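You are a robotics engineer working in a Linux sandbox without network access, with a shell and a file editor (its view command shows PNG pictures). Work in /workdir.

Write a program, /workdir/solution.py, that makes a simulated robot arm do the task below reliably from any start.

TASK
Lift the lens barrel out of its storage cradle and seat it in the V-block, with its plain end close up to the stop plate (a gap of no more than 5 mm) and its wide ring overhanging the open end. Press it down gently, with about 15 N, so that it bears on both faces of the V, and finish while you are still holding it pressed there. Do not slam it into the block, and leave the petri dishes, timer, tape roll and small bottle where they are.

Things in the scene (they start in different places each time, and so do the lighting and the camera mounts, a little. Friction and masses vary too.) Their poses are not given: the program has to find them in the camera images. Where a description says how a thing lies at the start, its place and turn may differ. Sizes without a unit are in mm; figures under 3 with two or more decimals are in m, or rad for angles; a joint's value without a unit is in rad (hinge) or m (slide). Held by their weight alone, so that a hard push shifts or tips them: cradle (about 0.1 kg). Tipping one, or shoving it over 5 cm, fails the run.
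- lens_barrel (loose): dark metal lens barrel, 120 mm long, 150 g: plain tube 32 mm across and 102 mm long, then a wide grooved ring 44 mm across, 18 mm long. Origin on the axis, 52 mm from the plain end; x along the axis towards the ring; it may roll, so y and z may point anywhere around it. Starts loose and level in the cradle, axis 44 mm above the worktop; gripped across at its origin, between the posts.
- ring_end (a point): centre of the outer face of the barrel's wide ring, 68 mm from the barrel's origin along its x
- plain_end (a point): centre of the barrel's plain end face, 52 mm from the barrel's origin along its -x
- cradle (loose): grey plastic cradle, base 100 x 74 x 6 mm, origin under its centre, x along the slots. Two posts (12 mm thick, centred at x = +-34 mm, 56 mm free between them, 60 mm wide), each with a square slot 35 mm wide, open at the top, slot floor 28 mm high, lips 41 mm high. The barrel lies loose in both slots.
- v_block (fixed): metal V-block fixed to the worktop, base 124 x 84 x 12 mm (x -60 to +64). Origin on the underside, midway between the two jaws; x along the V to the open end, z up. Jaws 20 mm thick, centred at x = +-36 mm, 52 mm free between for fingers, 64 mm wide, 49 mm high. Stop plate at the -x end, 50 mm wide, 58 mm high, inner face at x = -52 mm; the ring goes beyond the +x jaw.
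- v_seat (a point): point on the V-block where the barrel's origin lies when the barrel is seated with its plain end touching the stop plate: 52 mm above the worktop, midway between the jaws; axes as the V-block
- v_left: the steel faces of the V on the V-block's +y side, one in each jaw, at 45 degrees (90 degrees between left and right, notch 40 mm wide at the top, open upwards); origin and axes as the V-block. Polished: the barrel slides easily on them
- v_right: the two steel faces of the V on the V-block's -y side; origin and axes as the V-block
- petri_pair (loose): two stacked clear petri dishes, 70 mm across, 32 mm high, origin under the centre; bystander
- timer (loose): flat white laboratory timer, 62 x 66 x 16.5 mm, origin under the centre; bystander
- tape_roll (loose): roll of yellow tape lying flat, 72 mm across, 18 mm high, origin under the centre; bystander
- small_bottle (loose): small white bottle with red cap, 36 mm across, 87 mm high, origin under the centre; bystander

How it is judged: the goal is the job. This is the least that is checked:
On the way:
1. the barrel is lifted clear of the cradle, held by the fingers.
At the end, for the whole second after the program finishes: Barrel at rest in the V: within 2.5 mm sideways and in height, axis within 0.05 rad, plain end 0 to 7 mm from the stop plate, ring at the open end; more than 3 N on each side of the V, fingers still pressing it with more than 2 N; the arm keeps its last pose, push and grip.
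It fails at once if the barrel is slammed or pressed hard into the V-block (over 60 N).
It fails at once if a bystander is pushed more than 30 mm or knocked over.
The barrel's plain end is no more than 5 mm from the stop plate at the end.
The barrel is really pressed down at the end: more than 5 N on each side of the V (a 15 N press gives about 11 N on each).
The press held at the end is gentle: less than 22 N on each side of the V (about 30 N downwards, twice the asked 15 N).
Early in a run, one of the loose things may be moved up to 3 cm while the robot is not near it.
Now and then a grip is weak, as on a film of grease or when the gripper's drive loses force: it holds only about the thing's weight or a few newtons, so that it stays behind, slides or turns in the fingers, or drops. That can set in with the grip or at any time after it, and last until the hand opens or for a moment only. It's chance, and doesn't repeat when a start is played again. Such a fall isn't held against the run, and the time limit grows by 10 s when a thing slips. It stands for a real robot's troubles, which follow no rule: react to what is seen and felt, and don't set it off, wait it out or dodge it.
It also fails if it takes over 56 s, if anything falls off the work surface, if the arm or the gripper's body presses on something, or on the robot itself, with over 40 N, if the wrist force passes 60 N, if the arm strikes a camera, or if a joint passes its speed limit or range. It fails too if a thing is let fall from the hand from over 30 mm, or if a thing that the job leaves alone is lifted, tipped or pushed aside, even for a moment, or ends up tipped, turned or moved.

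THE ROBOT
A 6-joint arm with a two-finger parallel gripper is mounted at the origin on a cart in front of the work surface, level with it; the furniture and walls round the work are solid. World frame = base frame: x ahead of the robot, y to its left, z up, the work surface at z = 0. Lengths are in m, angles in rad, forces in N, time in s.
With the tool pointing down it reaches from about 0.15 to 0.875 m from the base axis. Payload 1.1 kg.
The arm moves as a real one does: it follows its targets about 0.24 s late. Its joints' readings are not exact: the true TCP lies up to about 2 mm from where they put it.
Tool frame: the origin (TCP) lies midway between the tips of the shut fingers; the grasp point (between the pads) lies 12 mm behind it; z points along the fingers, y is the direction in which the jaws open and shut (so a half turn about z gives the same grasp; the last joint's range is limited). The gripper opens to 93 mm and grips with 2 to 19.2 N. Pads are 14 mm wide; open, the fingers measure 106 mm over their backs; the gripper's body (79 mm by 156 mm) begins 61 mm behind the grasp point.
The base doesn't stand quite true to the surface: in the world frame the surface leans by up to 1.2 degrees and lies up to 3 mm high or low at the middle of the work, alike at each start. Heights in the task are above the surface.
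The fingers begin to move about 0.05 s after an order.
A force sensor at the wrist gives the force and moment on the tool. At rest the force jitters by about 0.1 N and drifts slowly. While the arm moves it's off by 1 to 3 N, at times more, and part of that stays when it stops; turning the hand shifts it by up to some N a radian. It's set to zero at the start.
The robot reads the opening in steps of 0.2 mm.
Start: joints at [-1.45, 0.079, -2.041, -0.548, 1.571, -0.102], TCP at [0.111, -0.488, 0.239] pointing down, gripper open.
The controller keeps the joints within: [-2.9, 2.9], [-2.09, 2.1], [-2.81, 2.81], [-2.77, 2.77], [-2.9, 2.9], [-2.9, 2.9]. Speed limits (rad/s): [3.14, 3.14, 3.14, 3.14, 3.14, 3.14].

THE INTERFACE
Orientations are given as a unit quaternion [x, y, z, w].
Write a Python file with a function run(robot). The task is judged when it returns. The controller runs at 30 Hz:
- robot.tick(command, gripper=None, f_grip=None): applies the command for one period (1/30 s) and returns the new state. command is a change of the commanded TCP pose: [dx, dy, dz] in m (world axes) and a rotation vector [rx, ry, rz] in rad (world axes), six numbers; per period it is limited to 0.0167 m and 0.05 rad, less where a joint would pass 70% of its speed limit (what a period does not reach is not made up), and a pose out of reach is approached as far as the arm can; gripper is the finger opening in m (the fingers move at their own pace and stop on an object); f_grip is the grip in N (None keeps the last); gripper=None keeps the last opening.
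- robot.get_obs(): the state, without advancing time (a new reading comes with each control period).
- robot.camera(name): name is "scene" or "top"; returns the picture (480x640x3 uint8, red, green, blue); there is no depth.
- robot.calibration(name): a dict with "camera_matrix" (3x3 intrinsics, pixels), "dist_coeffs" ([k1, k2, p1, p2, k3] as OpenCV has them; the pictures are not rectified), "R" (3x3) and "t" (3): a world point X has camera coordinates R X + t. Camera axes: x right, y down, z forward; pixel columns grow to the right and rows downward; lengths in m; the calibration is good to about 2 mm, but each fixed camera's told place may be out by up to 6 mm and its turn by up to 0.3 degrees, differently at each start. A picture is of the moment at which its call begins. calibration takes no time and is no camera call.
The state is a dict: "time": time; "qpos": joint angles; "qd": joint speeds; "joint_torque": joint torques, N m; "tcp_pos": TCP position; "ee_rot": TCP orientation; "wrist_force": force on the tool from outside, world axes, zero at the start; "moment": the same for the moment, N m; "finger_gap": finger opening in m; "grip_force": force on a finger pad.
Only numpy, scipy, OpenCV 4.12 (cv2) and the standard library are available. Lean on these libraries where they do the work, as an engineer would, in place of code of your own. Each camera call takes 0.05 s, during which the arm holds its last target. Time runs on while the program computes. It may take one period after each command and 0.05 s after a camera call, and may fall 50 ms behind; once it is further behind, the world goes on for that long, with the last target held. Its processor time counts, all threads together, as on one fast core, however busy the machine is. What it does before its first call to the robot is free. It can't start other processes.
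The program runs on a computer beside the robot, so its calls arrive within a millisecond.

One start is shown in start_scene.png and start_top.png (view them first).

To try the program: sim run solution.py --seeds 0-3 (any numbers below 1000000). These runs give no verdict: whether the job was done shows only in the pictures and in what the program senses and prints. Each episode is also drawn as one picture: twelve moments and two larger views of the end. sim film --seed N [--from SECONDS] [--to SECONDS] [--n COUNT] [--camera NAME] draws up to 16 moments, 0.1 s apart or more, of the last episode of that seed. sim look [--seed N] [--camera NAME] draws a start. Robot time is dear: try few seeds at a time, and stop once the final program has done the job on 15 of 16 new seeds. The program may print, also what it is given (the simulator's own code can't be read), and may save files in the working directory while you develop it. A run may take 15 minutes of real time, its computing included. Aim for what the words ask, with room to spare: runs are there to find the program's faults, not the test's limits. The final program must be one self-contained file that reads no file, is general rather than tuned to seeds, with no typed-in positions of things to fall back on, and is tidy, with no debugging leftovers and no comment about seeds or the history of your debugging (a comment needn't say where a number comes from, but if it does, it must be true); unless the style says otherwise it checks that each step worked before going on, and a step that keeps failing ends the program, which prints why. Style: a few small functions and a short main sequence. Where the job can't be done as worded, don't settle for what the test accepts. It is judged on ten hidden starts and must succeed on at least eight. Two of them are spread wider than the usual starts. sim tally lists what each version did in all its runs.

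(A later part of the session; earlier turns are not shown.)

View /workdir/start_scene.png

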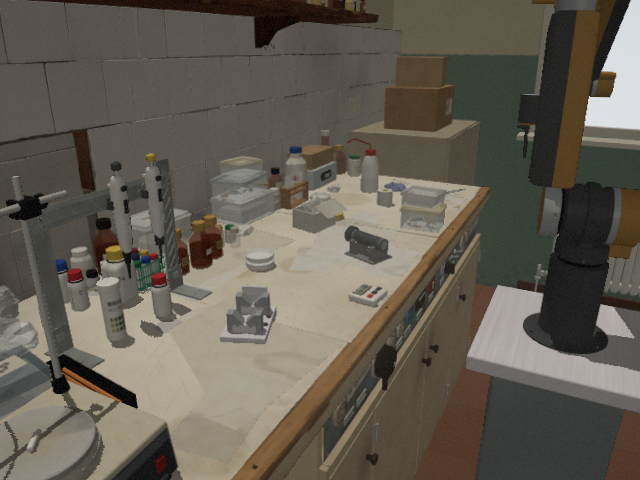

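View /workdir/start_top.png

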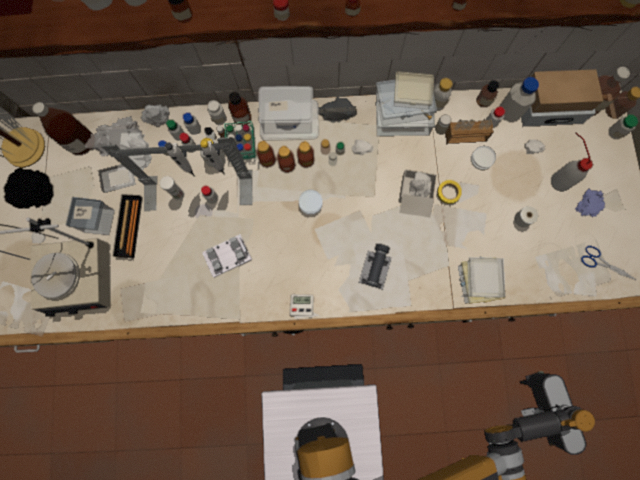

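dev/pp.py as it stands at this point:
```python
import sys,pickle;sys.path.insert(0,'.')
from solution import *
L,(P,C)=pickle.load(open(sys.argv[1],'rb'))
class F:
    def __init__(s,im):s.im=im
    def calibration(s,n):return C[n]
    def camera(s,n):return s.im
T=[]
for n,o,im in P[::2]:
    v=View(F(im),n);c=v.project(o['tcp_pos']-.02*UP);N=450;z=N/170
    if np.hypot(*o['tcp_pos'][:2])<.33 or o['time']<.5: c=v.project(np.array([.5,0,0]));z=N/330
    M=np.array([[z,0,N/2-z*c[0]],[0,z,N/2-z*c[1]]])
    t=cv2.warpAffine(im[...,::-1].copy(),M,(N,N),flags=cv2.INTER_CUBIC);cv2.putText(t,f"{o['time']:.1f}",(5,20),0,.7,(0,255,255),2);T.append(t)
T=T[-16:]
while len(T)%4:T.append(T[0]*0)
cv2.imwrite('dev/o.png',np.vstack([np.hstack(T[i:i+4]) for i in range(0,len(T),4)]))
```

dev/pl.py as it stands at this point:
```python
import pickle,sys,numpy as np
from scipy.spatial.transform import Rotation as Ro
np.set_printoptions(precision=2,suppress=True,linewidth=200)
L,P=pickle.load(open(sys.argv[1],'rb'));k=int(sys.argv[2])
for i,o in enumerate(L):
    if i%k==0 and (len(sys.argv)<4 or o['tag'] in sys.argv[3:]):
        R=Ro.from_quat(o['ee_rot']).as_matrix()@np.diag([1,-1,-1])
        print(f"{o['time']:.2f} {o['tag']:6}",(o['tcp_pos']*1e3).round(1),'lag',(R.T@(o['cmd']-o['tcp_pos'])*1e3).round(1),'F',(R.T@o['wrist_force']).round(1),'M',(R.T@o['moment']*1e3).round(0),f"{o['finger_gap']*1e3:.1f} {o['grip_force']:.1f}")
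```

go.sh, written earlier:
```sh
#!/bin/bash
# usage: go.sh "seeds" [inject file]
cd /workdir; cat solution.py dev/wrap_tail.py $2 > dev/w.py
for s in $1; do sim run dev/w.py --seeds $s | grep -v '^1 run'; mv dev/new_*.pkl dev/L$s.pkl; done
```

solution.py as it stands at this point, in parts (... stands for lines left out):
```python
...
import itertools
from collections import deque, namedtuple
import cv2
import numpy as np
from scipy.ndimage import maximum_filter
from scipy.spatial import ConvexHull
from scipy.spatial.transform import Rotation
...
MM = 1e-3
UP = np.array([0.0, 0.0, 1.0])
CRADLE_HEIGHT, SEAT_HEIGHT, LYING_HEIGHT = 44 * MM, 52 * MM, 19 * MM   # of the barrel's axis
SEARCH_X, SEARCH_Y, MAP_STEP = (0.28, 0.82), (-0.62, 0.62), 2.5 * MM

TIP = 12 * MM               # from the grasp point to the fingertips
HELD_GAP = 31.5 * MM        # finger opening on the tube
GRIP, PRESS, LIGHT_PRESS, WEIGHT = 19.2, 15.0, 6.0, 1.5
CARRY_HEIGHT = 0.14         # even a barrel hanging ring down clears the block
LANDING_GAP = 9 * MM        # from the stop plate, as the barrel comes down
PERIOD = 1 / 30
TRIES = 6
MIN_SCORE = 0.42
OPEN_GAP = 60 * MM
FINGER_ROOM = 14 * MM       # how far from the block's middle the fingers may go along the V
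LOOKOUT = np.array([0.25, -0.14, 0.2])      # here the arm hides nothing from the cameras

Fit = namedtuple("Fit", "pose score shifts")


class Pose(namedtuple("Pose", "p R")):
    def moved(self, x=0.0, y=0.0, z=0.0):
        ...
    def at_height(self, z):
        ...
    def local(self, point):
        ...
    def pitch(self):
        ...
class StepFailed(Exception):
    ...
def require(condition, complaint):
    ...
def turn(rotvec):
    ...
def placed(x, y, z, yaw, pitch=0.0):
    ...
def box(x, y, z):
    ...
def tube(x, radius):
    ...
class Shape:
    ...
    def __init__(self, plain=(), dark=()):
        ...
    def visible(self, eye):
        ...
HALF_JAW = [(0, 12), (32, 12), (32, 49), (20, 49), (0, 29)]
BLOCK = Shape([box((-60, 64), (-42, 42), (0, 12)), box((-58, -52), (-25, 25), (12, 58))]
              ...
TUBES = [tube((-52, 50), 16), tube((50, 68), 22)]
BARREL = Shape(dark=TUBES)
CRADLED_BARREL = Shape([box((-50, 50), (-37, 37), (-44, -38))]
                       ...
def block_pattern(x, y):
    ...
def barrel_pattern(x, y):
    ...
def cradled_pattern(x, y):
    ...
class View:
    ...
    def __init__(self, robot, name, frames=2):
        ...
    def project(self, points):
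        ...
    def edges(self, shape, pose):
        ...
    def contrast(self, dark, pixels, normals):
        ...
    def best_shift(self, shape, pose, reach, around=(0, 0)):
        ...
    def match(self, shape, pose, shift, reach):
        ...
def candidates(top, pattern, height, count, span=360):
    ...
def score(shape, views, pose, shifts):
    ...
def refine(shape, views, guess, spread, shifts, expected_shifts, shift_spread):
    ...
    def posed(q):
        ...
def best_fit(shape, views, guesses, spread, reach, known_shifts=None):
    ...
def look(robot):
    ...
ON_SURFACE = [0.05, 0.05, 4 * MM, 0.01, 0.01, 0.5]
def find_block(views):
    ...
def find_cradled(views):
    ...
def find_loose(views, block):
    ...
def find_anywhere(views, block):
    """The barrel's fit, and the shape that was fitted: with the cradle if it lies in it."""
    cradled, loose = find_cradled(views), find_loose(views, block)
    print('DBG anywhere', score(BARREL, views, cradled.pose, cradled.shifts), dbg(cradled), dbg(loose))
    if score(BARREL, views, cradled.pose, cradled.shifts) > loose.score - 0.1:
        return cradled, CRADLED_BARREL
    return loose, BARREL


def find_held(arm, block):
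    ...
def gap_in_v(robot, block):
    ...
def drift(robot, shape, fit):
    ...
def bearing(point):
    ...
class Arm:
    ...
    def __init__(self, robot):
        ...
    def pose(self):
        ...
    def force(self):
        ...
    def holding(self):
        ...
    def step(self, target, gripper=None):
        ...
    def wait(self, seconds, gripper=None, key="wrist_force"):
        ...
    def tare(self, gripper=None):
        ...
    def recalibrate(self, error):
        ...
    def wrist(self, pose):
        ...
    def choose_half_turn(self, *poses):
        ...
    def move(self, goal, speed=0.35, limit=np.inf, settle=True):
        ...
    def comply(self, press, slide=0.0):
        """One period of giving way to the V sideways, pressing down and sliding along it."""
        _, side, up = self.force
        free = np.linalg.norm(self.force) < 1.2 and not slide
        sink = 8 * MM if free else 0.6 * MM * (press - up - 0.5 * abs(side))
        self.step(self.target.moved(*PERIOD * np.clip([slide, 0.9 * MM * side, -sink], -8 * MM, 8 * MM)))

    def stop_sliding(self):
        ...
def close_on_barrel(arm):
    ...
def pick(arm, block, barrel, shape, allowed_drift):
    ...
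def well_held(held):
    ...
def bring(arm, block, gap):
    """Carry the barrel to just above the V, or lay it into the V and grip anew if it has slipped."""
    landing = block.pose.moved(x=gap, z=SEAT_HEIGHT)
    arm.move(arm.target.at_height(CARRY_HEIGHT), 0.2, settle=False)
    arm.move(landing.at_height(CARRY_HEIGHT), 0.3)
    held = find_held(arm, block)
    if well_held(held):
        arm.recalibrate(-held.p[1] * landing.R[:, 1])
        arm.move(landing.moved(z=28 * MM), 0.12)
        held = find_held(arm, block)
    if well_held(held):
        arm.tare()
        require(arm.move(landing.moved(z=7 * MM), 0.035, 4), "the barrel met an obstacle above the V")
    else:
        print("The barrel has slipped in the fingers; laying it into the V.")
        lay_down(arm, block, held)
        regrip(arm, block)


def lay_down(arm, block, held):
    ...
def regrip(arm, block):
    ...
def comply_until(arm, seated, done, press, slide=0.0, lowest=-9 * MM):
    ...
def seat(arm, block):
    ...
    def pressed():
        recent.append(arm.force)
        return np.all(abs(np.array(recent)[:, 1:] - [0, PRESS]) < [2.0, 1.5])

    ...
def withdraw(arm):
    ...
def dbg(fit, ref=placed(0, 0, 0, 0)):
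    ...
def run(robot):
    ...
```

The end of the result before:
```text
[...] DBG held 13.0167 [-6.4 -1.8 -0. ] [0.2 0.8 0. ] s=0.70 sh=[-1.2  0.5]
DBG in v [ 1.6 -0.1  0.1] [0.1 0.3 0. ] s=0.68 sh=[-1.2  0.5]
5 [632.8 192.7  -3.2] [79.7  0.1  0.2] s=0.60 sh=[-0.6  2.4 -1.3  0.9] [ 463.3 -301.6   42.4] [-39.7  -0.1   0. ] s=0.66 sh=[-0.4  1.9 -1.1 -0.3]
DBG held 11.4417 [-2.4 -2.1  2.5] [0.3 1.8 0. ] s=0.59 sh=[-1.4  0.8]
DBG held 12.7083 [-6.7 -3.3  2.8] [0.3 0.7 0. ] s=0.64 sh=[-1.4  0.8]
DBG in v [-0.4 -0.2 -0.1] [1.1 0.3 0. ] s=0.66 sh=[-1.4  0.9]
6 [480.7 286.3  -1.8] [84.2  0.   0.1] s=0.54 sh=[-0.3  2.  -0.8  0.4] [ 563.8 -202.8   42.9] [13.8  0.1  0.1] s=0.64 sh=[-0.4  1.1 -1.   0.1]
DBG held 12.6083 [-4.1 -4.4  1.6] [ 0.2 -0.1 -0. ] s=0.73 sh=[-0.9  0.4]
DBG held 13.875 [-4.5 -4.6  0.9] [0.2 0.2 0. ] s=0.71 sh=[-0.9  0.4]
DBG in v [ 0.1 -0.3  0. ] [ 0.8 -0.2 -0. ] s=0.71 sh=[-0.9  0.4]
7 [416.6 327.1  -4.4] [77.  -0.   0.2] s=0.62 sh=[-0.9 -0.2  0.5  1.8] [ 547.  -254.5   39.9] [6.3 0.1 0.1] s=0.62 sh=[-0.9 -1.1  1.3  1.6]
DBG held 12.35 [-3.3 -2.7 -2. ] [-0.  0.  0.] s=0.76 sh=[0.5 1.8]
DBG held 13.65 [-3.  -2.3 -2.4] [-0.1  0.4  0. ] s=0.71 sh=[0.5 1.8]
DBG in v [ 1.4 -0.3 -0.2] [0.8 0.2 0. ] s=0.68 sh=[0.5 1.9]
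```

```bash
cd /workdir; python3 - <<'E'
s=open('solution.py').read()
s=s.replace('''        free = np.linalg.norm(self.force) < 1.2 and not slide
        sink = 8 * MM if free else 0.6 * MM * (press - up - 0.5 * abs(side))
        self.step(self.target.moved(*PERIOD * np.clip([slide, 0.9 * MM * side, -sink], -8 * MM, 8 * MM)))''','''        side -= np.clip(side, -0.8, 0.8)
        free = np.linalg.norm(self.force) < 1.2 and not slide
        sink = 8 * MM if free else 0.5 * MM * (press - up - 0.5 * abs(side))
        self.step(self.target.moved(*PERIOD * np.clip([slide, 0.6 * MM * side, -sink], -8 * MM, 8 * MM)))''')
s=s.replace("LANDING_GAP = 9 * MM ","LANDING_GAP = 12 * MM").replace("FINGER_ROOM = 14","FINGER_ROOM = 16").replace("< [2.0, 1.5]","< [2.3, 1.4]")
s=s.replace("landing.moved(z=7 * MM), 0.035, 4)","landing.moved(z=11 * MM), 0.035, 4, settle=False)")
open('solution.py','w').write(s)
E
cat > dev/inj_carry.py <<'E'
def _inject(s,names,g,f):
    m=s.mem
    if 'bring' in names and 't' not in m: m['t']=s.o['time']+1.8
    if 't' in m and s.o['time']>m['t'] and not m.get('over'):
        if g is not None and g>.04: m['over']=1
        else: return g,2.0
    return g,f
E
cat > dev/inj_drop.py <<'E'
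def _inject(s,names,g,f):
    m=s.mem
    if 'bring' in names and 't' not in m: m['t']=s.o['time']+2.1
    if 't' in m and m['t']<s.o['time']<m['t']+.3: return .04,f
    if 't' in m and m['t']+.3<=s.o['time']<m['t']+.5: return 0.,f
    return g,f
E
dev/go.sh 3 dev/inj_carry.py; dev/go.sh 8 dev/inj_drop.py;python3 dev/pp.py dev/L3.pkl
```

View /workdir/dev/o.png

```text
seed 3: ran (39.38 s, 2.58 s of it while the program computed)
  peaks (forces smoothed over 0.04 s; joint_speed as a share of its limit): {'wrist_N': 17.02, 'joint_speed': 0.35}
  printed:
    DBG [600.4  85.9  -1.4] [ 1.101e+02 -1.000e-01  2.000e-01] s=0.61 sh=[ 0.8  1.4 -1.1  1.2] [ 510.7 -110.9   41.7] [10.7  0.1 -0.2] s=0.68 sh=[-0.3  1.1 -0.9  0.1]
    DBG drift [-0.16977447  0.19638027]
    DBG close 7.9 [-0.7  3.8 -0. ] 0.03149 19.168311953544617
    DBG held 8.8 [ 1.5 -2.4  2.2] [0.1 0.  0. ] s=0.78 sh=[-1.   1.1]
    Try 1 failed at 11.8 s: the barrel is not between the fingers.
    DBG anywhere 0.36178027917786676 [820.4  56.9  45.3] [92.2 -0.  -0. ] s=0.40 sh=[-3.1 -1.8  2.4 -1.7] [483.5 -22.9  19.1] [34.5 -3.  -0.1] s=0.81 sh=[ 0.7  1.3 -0.9  1.2]
    DBG drift [ 0.00937343 -0.17167182]
    DBG close 22.8333 [0. 0. 0.] 0.03149 19.20002192258835
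    DBG held 23.7 [-0.3 -0.8  0.2] [-0.2  0.5 -0. ] s=0.78 sh=[-1.   1.2]
    DBG held 26.3667 [-3.7 -2.9 -0.3] [ 0.2 -0.4 -0. ] s=0.79 sh=[-1.2  1.2]
    DBG held 27.6333 [6.3 2.  0.9] [ 0.4 -2.1 -0. ] s=0.74 sh=[-1.   1.2]
    DBG comply 30.3 [11.7 -0.4  1.3] [ 0.3 -0.5  3.3]
    DBG comply 32.5667 [ 2.4 -0.4  1. ] [8.  0.5 9.3]
    DBG comply 33.5667 [ 3.4 -0.2  1.3] [-0.9 -3.5  3.3]
    DBG comply 37.5 [ 4.1 -0.5  0.9] [ 2.7  1.1 13.9]
    DBG in v [ 2.5 -0.3  0.1] [ 0.1 -0.7 -0. ] s=0.72 sh=[-1.2  1.1]
    Seated 1.7 mm from the stop plate, pressed with 13.8 N (0.9 N sideways).
seed 3 drawn, picture: /workdir/pics/film_19_3.png
seed 8: stopped at 56.00 s: out of time (56.0 s, 7.0 s of it while the program computed)
  peaks (forces smoothed over 0.04 s; joint_speed as a share of its limit): {'wrist_N': 2.27, 'joint_speed': 0.26}
  printed:
    DBG [506.2 306.4  -2.4] [ 1.03e+02 -1.00e-01  0.00e+00] s=0.57 sh=[-0.8  1.9 -0.7  0.4] [ 517.3 -329.    42.9] [-23.1  -0.2   0.2] s=0.63 sh=[-0.2  0.8 -0.4 -0.6]
    DBG drift [0.25821868 0.07319545]
    DBG close 6.875 [0. 0. 0.] 0.03149 19.196003079414368
    DBG held 7.7417 [ 1.3 -3.5  2.5] [-0.2  0.6  0. ] s=0.74 sh=[-0.5  0.3]
    Try 1 failed at 12.0 s: the barrel is not between the fingers.
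    DBG anywhere 0.8111856178401261 [464.5   2.6  33.3] [41.7 -0.6  0.3] s=0.43 sh=[ 1.9  0.6 -1.3  4.7] [469.8  -5.2  18.5] [41.8 -2.3 -0. ] s=0.82 sh=[-0.8  2.  -0.8  0.3]
    DBG drift [-0.18799166 -0.25204729]
    DBG close 22.45 [0. 0. 0.] 0.02726 17.82728746533394
    Try 2 failed at 22.4 s: the fingers did not close on the tube.
    DBG anywhere 0.8103485375651349 [463.7   3.4  33.3] [42.2 -0.6  0.4] s=0.43 sh=[ 1.6  0.8 -1.2  4.8] [468.4  -3.5  18.5] [42.4 -2.  -0. ] s=0.82 sh=[-0.8  2.  -0.8  0.3]
    DBG drift [-0.17563348 -0.27176703]
    DBG close 32.4 [0. 0. 0.] 0.027495 17.795565761625767
    Try 3 failed at 32.4 s: the fingers did not close on the tube.
    DBG anywhere 0.8088438027489806 [462.8   4.8  33.4] [42.6 -0.6  0.3] s=0.43 sh=[ 1.8  0.8 -1.3  4.8] [467.8  -2.5  18.4] [42.8 -2.3 -0.1] s=0.82 sh=[-0.8  2.  -0.8  0.3]
    DBG drift [-0.28822609 -0.34414632]
    DBG close 42.3083 [0. 0. 0.] 0.02726 17.785663940012455
    Try 4 failed at 42.3 s: the fingers did not close on the tube.
    DBG anywhere 0.8096648947112026 [462.    5.6  33.1] [43.4 -0.6  0.3] s=0.44 sh=[ 1.6  0.8 -1.3  4.8] [466.8  -1.2  18.4] [43.5 -2.3 -0.1] s=0.82 sh=[-0.8  2.  -0.8  0.3]
    DBG drift [-0.11941207 -0.26224016]
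    DBG close 51.725 [0. 0. 0.] 0.027729999999999998 17.77881760150194
    Try 5 failed at 51.7 s: the fingers did not close on the tube.
    DBG anywhere 0.8110791994333898 [461.    7.1  33.3] [43.7 -0.6  0.3] s=0.43 sh=[ 1.8  0.6 -1.2  4.7] [ 4.661e+02 -4.000e-01  1.840e+01] [43.9 -2.1 -0.1] s=0.82 sh=[-0.8  2.  -0.8  0.3]
seed 8 drawn, picture: /workdir/pics/film_20_8.png
mv: cannot stat 'dev/new_*.pkl': No such file or directory
```

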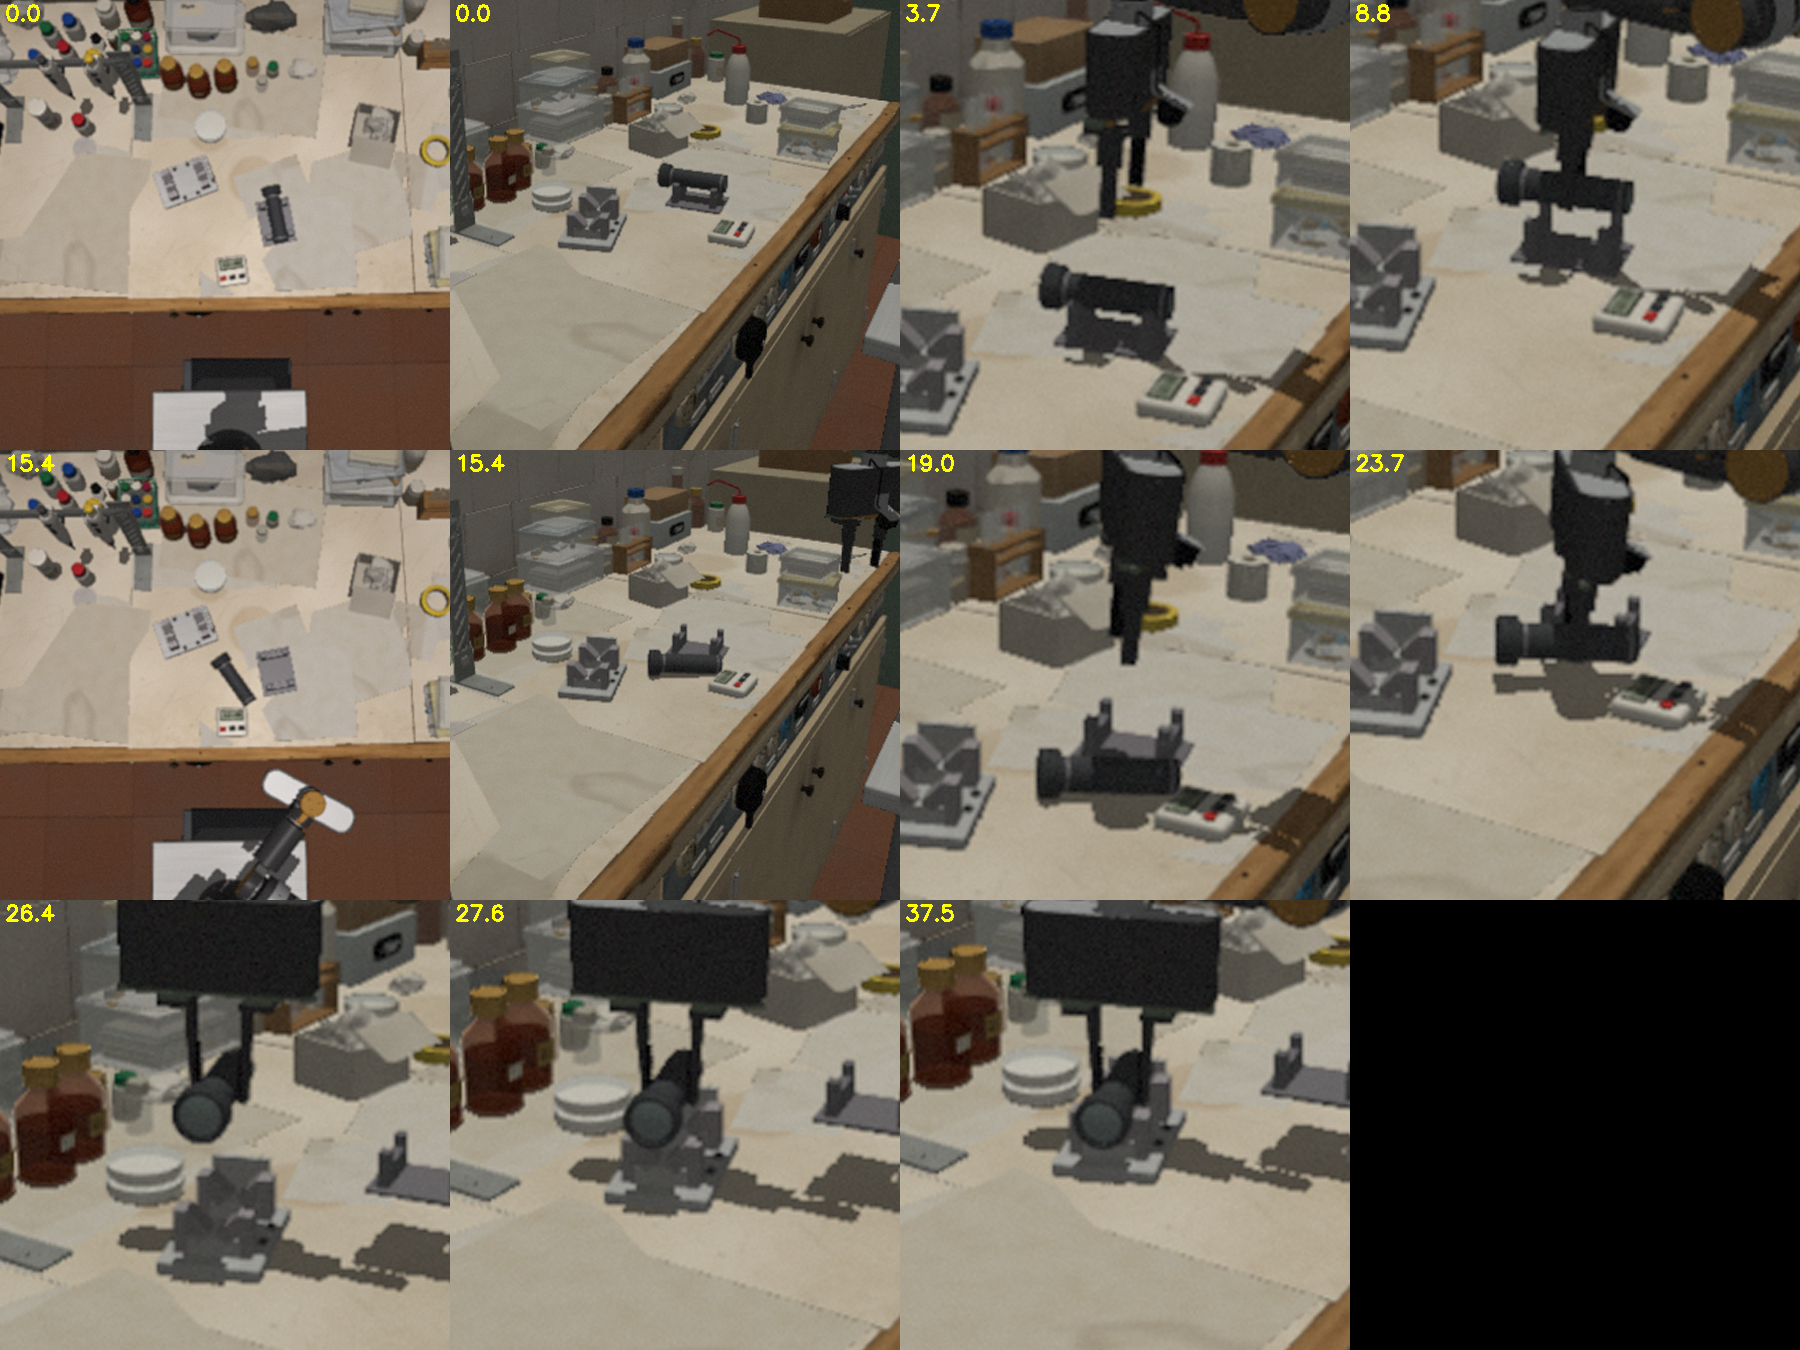

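```bash
cd /workdir; python3 - <<'E'
s=open('solution.py').read()
s=s.replace("    if score(BARREL, views, cradled.pose, cradled.shifts) > loose.score - 0.1:","    if cradled.score > 0.53 and score(BARREL, views, cradled.pose, cradled.shifts) > loose.score - 0.1:")
open('solution.py','w').write(s)
E
cat > dev/inj_carry.py <<'E'
def _inject(s,names,g,f):
    m=s.mem
    if 'bring' in names and 't' not in m: m['t']=s.o['time']+1.2
    if 't' in m and s.o['time']>m['t'] and not m.get('over'):
        if g is not None and g>.04: m['over']=1
        else: return g,max(2.8,19.2-25*(s.o['time']-m['t']))
    return g,f
E
dev/go.sh 8 dev/inj_drop.py; dev/go.sh "3 9" dev/inj_carry.py
```

```text
seed 8: ran (40.07 s, 1.93 s of it while the program computed)
  peaks (forces smoothed over 0.04 s; joint_speed as a share of its limit): {'wrist_N': 13.63, 'joint_speed': 0.26}
  printed:
    DBG [506.2 306.4  -2.4] [ 1.03e+02 -1.00e-01  0.00e+00] s=0.57 sh=[-0.8  1.9 -0.7  0.4] [ 517.3 -329.    42.9] [-23.1  -0.2   0.2] s=0.63 sh=[-0.2  0.8 -0.4 -0.6]
    DBG drift [0.2483127  0.08725735]
    DBG close 6.9167 [0. 0. 0.] 0.03149 19.195968210697174
    DBG held 7.7833 [ 1.3 -3.5  2.5] [-0.2  0.6  0. ] s=0.74 sh=[-0.5  0.3]
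    Try 1 failed at 12.1 s: the barrel is not between the fingers.
    DBG anywhere 0.8162513434213147 [463.9   1.2  33.1] [42.9 -0.7  0.4] s=0.44 sh=[ 1.5  1.  -1.4  4.8] [468.4  -5.2  18.4] [43.2 -2.  -0.1] s=0.82 sh=[-0.7  2.  -0.8  0.3]
    DBG drift [-0.05571411 -0.03040754]
    DBG close 22.5 [0. 0. 0.] 0.03149 19.14770007133484
    DBG held 23.4 [ 1.3 -2.9  2.1] [-0.  -1.1  0. ] s=0.79 sh=[-0.7  0.3]
    DBG held 26.2333 [-3.5 -4.1  0.4] [-0.2 -1.2 -0. ] s=0.75 sh=[-0.8  0.4]
    DBG held 27.5 [-5.1 -1.  -1.5] [-0.2 -1.2  0. ] s=0.71 sh=[-0.7  0.4]
    DBG comply 29.4333 [11.9  0.1  6.8] [-0.5  3.8  4.1]
    DBG comply 32.5667 [-4.6  1.1  1.9] [ 5.6 -1.5  3.3]
    DBG comply 34.2667 [-3.7  1.1  2. ] [-1.5 -1.1  4.4]
    DBG comply 38.2333 [-2.4  1.1  1.8] [ 0.2  1.5 14.8]
    DBG in v [ 1.2 -0.1  0. ] [ 0.4 -0.3 -0. ] s=0.72 sh=[-0.7  0.4]
    Seated 2.2 mm from the stop plate, pressed with 14.7 N (1.1 N sideways).
seed 8 drawn, picture: /workdir/pics/film_21_8.png
seed 3: ran (29.32 s, 1.09 s of it while the program computed)
  peaks (forces smoothed over 0.04 s; joint_speed as a share of its limit): {'wrist_N': 18.63, 'joint_speed': 0.33}
  printed:
    DBG [600.4  85.9  -1.4] [ 1.101e+02 -1.000e-01  2.000e-01] s=0.61 sh=[ 0.8  1.4 -1.1  1.2] [ 510.7 -110.9   41.7] [10.7  0.1 -0.2] s=0.68 sh=[-0.3  1.1 -0.9  0.1]
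    DBG drift [-0.16823946  0.21590788]
    DBG close 8.2583 [-0.7  3.8 -0. ] 0.03149 19.16815996170044
    DBG held 9.1583 [ 1.5 -2.5  2.2] [ 0.1 -0.1  0. ] s=0.78 sh=[-1.   1.1]
    DBG held 12.125 [-0.1  0.3 -3.4] [-1.4 76.8 -1.4] s=0.67 sh=[-1.1  1.2]
    The barrel has slipped in the fingers; laying it into the V.
    DBG in v [11.6 -0.6  0.3] [ 0.7 -0.6 -0. ] s=0.79 sh=[-1.3  1.1]
    DBG close 20.8917 [-2.3 -0.8  0. ] 0.03149 19.19325202703476
    DBG comply 21.325 [11.3  2.3  0.1] [1.2 5.1 7.3]
    DBG comply 23.725 [1.7 2.5 0.1] [ 9.   1.3 11.5]
    DBG comply 24.6583 [2.7 2.7 0.6] [-0.3 -1.5  1.7]
    DBG comply 27.4917 [2.7 2.4 0.1] [ 3.3  0.5 15.6]
    DBG in v [ 1.7 -0.3  0.2] [ 0.2 -0.6 -0. ] s=0.70 sh=[-1.2  1.1]
    Seated 1.1 mm from the stop plate, pressed with 15.5 N (0.5 N sideways).
seed 3 drawn, picture: /workdir/pics/film_22_3.png
seed 9: stopped at 66.00 s: out of time (66.0 s, 5.92 s of it while the program computed)
  peaks (forces smoothed over 0.04 s; joint_speed as a share of its limit): {'wrist_N': 5.69, 'joint_speed': 0.29}
  printed:
    DBG [627.7  85.6  -3.1] [102.7  -0.2   0.3] s=0.57 sh=[-0.7 -1.1  1.2  2.3] [ 475.6 -210.5   40. ] [21.8 -0.2  0.2] s=0.67 sh=[-1.2 -1.6  1.5  1.4]
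    DBG drift [0.27569371 0.02097891]
    DBG close 7.1167 [0. 0. 0.] 0.03149 19.199961125850677
    DBG held 8.0167 [-1.9 -1.9  2.4] [0.1 0.  0. ] s=0.82 sh=[1.3 2.2]
    DBG held 10.7833 [-2.9  3.1 -5.8] [-1.1 80.7 -1.1] s=0.66 sh=[1.3 2.2]
    The barrel has slipped in the fingers; laying it into the V.
    DBG in v [ 2.5  0.5 -0.3] [-1.5  6.  -0.1] s=0.33 sh=[1.3 2.4]
    Try 1 failed at 16.5 s: the barrel does not lie in the V.
    DBG in v [ 2.4  0.4 -0.3] [-1.5  6.1 -0.1] s=0.33 sh=[1.3 2.4]
    DBG anywhere 0.346580373155575 [821.7  47.1  42.8] [-82.5   0.2  -0. ] s=0.37 sh=[-0.4  0.2 -0.2  0.9] [611.1 248.3  15.5] [-49.2  -2.5  -0.1] s=0.87 sh=[-1.  -1.5  1.5  2.3]
    DBG drift [0.04611518 0.02729728]
    DBG close 28.2833 [0. 0. 0.] 0.03149 19.199894070625305
    DBG held 29.1833 [-15.2   1.4  -6.4] [ 0.  18.6  0. ] s=0.70 sh=[1.1 2.5]
    Try 2 failed at 30.6 s: the barrel did not come up level with the hand.
    DBG anywhere 0.3389107049571125 [822.   47.4  42.7] [-83.    0.3  -0.1] s=0.37 sh=[-0.4  0.2 -0.3  1.1] [613.4 250.9  15.8] [-49.   -2.3  -0.2] s=0.87 sh=[-1.  -1.5  1.5  2.3]
    DBG drift [0.04977954 0.03667126]
    DBG close 42.6417 [0. 0. 0.] 0.03149 19.199851155281067
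    DBG held 43.5417 [-15.2   1.3  -6.3] [-0.1 18.3 -0. ] s=0.71 sh=[1.2 2.5]
    Try 3 failed at 45.0 s: the barrel did not come up level with the hand.
    DBG anywhere 0.35274679848395574 [821.8  47.2  42.8] [-82.6   0.2  -0. ] s=0.37 sh=[-0.4  0.2 -0.2  1. ] [614.6 252.6  15.8] [-48.7  -2.3  -0.2] s=0.87 sh=[-1.  -1.5  1.5  2.3]
    DBG drift [0.05116715 0.04058069]
    DBG close 57.4583 [0. 0. 0.] 0.03149 19.19962227344513
    DBG held 58.3583 [-15.4   1.2  -6.4] [-0.1 18.3 -0. ] s=0.70 sh=[1.2 2.5]
    Try 4 failed at 60.0 s: the barrel did not come up level with the hand.
    DBG anywhere 0.3465882638996681 [822.   47.4  42.7] [-83.1   0.3  -0.1] s=0.37 sh=[-0.4  0.2 -0.3  1.1] [616.  254.1  15.6] [-48.5  -2.2  -0.3] s=0.87 sh=[-1.  -1.6  1.5  2.3]
seed 9 drawn, picture: /workdir/pics/film_23_9.png
mv: cannot stat 'dev/new_*.pkl': No such file or directory
```

```bash
cd /workdir; sim film --seed 9 --from 11 --to 17 --n 12 --camera scene; sim film --seed 9 --from 25 --to 30.5 --n 6 --camera scene; python3 dev/pl.py dev/L3.pkl 5 lay_down
```

View /workdir/pics/film_23_9.png

```text
picture: /workdir/pics/part_1_9.png
picture: /workdir/pics/part_2_9.png
12.29 lay_down [595.7 100.6 128.5] lag [ 0.4 -0.2 -0.5] F [-0.2  0.3 -2. ] M [  1. -16.   4.] 32.0 2.8
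12.46 lay_down [595.7 100.7 128.4] lag [ 0.3 -0.1 -0.5] F [-0.5  0.5 -1.9] M [  6. -14.   2.] 32.0 2.8
12.62 lay_down [595.7 100.8 128.4] lag [ 5.5 -0.1 -0.4] F [-0.7  0.7 -2. ] M [  9. -12.   6.] 32.0 2.8
12.79 lay_down [594.7 105.5 128.2] lag [23.6  0.5 -0.3] F [-0.8  0.2 -1.2] M [-6. 24.  8.] 32.0 2.8
12.96 lay_down [588.5 121.6 127.5] lag [26.9  0.1  0.4] F [-0.5 -0.2 -1.8] M [ 7. -2.  6.] 32.0 2.8
13.12 lay_down [582.1 139.2 128.1] lag [10.7  0.2 -0.2] F [-0.2  0.9 -1.5] M [  4. -54.   1.] 32.0 2.8
13.29 lay_down [579.4 146.5 128.3] lag [ 2.9  0.1 -0.4] F [-0.3  0.7 -2. ] M [  5. -33.   2.] 32.0 2.8
13.46 lay_down [578.7 148.1 128.4] lag [ 1.2 -0.  -0.4] F [-0.3  0.1 -2. ] M [ 11. -21.  -2.] 32.0 2.8
13.62 lay_down [578.4 148.5 128.4] lag [ 0.7 -0.1 -0.4] F [-0.5  0.3 -2. ] M [ -1. -15.  -1.] 32.0 2.8
13.79 lay_down [578.4 148.8 128.4] lag [ 0.4 -0.1 -1.2] F [-0.2  0.3 -1.8] M [  1. -12.   1.] 32.0 2.8
13.96 lay_down [578.6 148.9 128.5] lag [ 0.3  0.2 -8.7] F [-0.1  0.3 -1.6] M [ 16. -16.  -0.] 32.0 2.8
14.12 lay_down [578.7 149.  123.4] lag [  0.2   0.4 -15.8] F [ 0.2  0.7 -1.7] M [  4. -11.   5.] 32.0 2.8
14.29 lay_down [578.4 149.  112. ] lag [  0.2   0.  -17.7] F [-0.2 -0.1 -2. ] M [ 10. -17.   1.] 32.0 2.8
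14.46 lay_down [578.3 149.   99.2] lag [  0.1  -0.1 -15.7] F [ 0.3  0.3 -1.8] M [ 11. -53.   2.] 32.0 2.8
14.62 lay_down [578.2 149.   88.1] lag [ 0.1 -0.2 -9. ] F [-0.3  0.4 -2. ] M [ 11. -62.   1.] 32.0 2.8
14.79 lay_down [578.2 149.   82. ] lag [-1.9 -0.1 -3.7] F [ 0.2  0.6 -2.1] M [ 15. -59.   0.] 32.0 2.8
14.96 lay_down [578.7 148.5  79.7] lag [-6.6  0.2 -3.8] F [ 0.4  0.3 -1.9] M [ -1. -80.   3.] 32.0 2.8
15.12 lay_down [580.4 144.2  77.7] lag [-9.6  0.3 -5.1] F [0.1 0.5 2.1] M [  63. -110.    5.] 32.0 2.8
15.29 lay_down [582.8 137.4  74.7] lag [-11.3   0.3  -6. ] F [-0.1  0.8  2.3] M [ 28. -51.   6.] 32.0 2.8
15.46 lay_down [585.7 129.1  70.7] lag [-11.7   0.1  -6. ] F [-0.5  0.3  1.4] M [-11.  35.   4.] 32.0 2.8
15.62 lay_down [588.  120.7  66. ] lag [-11.2  -0.6  -4.9] F [-0.4 -0.2 -0.1] M [-8. 13.  3.] 32.0 2.8
15.79 lay_down [590.4 113.   61.7] lag [-9.6 -1.  -3.4] F [ 0.   0.4 -1.6] M [ 75. -70.  13.] 32.0 2.8
15.96 lay_down [593.1 106.7  59.3] lag [-6.2 -0.6 -2.5] F [-0.2  0.8 -1.6] M [ 77. -65.  13.] 32.0 2.8
16.12 lay_down [594.9 102.6  57.8] lag [-2.2 -0.3 -1.8] F [-0.3  0.8 -1.7] M [ 84. -59.  21.] 32.0 2.8
16.29 lay_down [595.7 101.   56.7] lag [-1.  -0.1 -4.1] F [-0.2  1.1 -1. ] M [114. -33.  25.] 32.0 2.8
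16.46 lay_down [596.1 100.2  54. ] lag [-1.   0.1 -6.4] F [-0.2  1.1 -1.1] M [ 94. -21.  15.] 32.0 2.8
16.62 lay_down [596.3  99.3  49.6] lag [-0.9 -0.1 -6.7] F [-0.2  1.1 -1.1] M [105. -12.  21.] 32.0 2.8
16.79 lay_down [596.5  98.5  45. ] lag [-0.6 -0.1 -5. ] F [-0.2  1.1 -1.3] M [105.  -1.  28.] 32.0 2.8
16.96 lay_down [596.5  97.8  41.8] lag [-0.  -0.3 -2.1] F [0.1 4.6 1.5] M [758. -47.  20.] 32.0 2.8
17.12 lay_down [596.6  97.6  40.5] lag [ 0.2 -0.3 -0.9] F [-0.4  4.7  1.3] M [753. -35.  21.] 32.0 2.8
```

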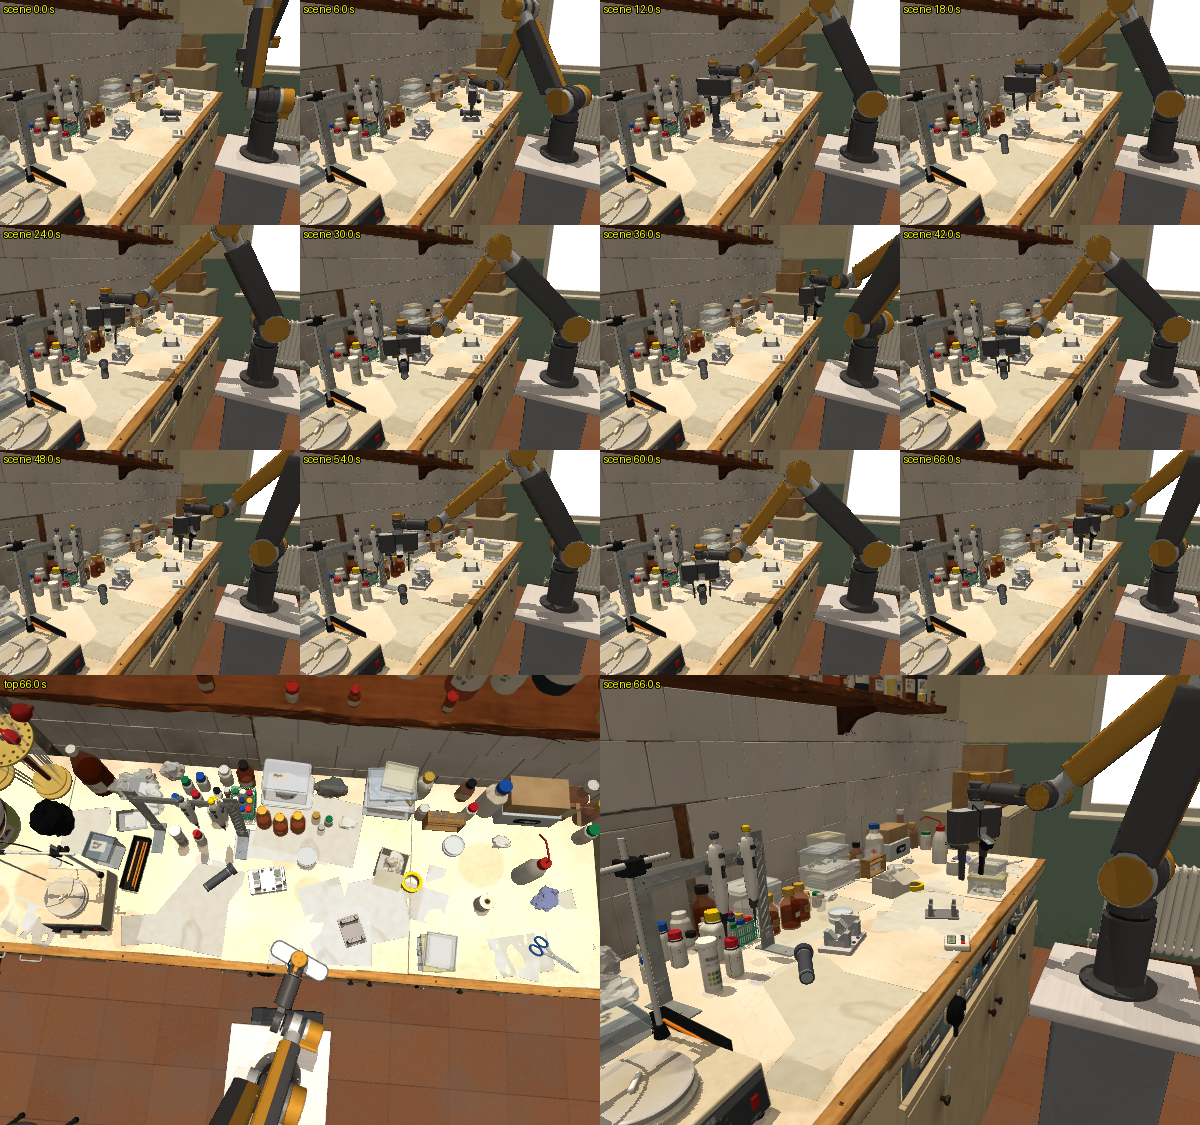

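View /workdir/pics/part_1_9.png

View /workdir/pics/part_2_9.png

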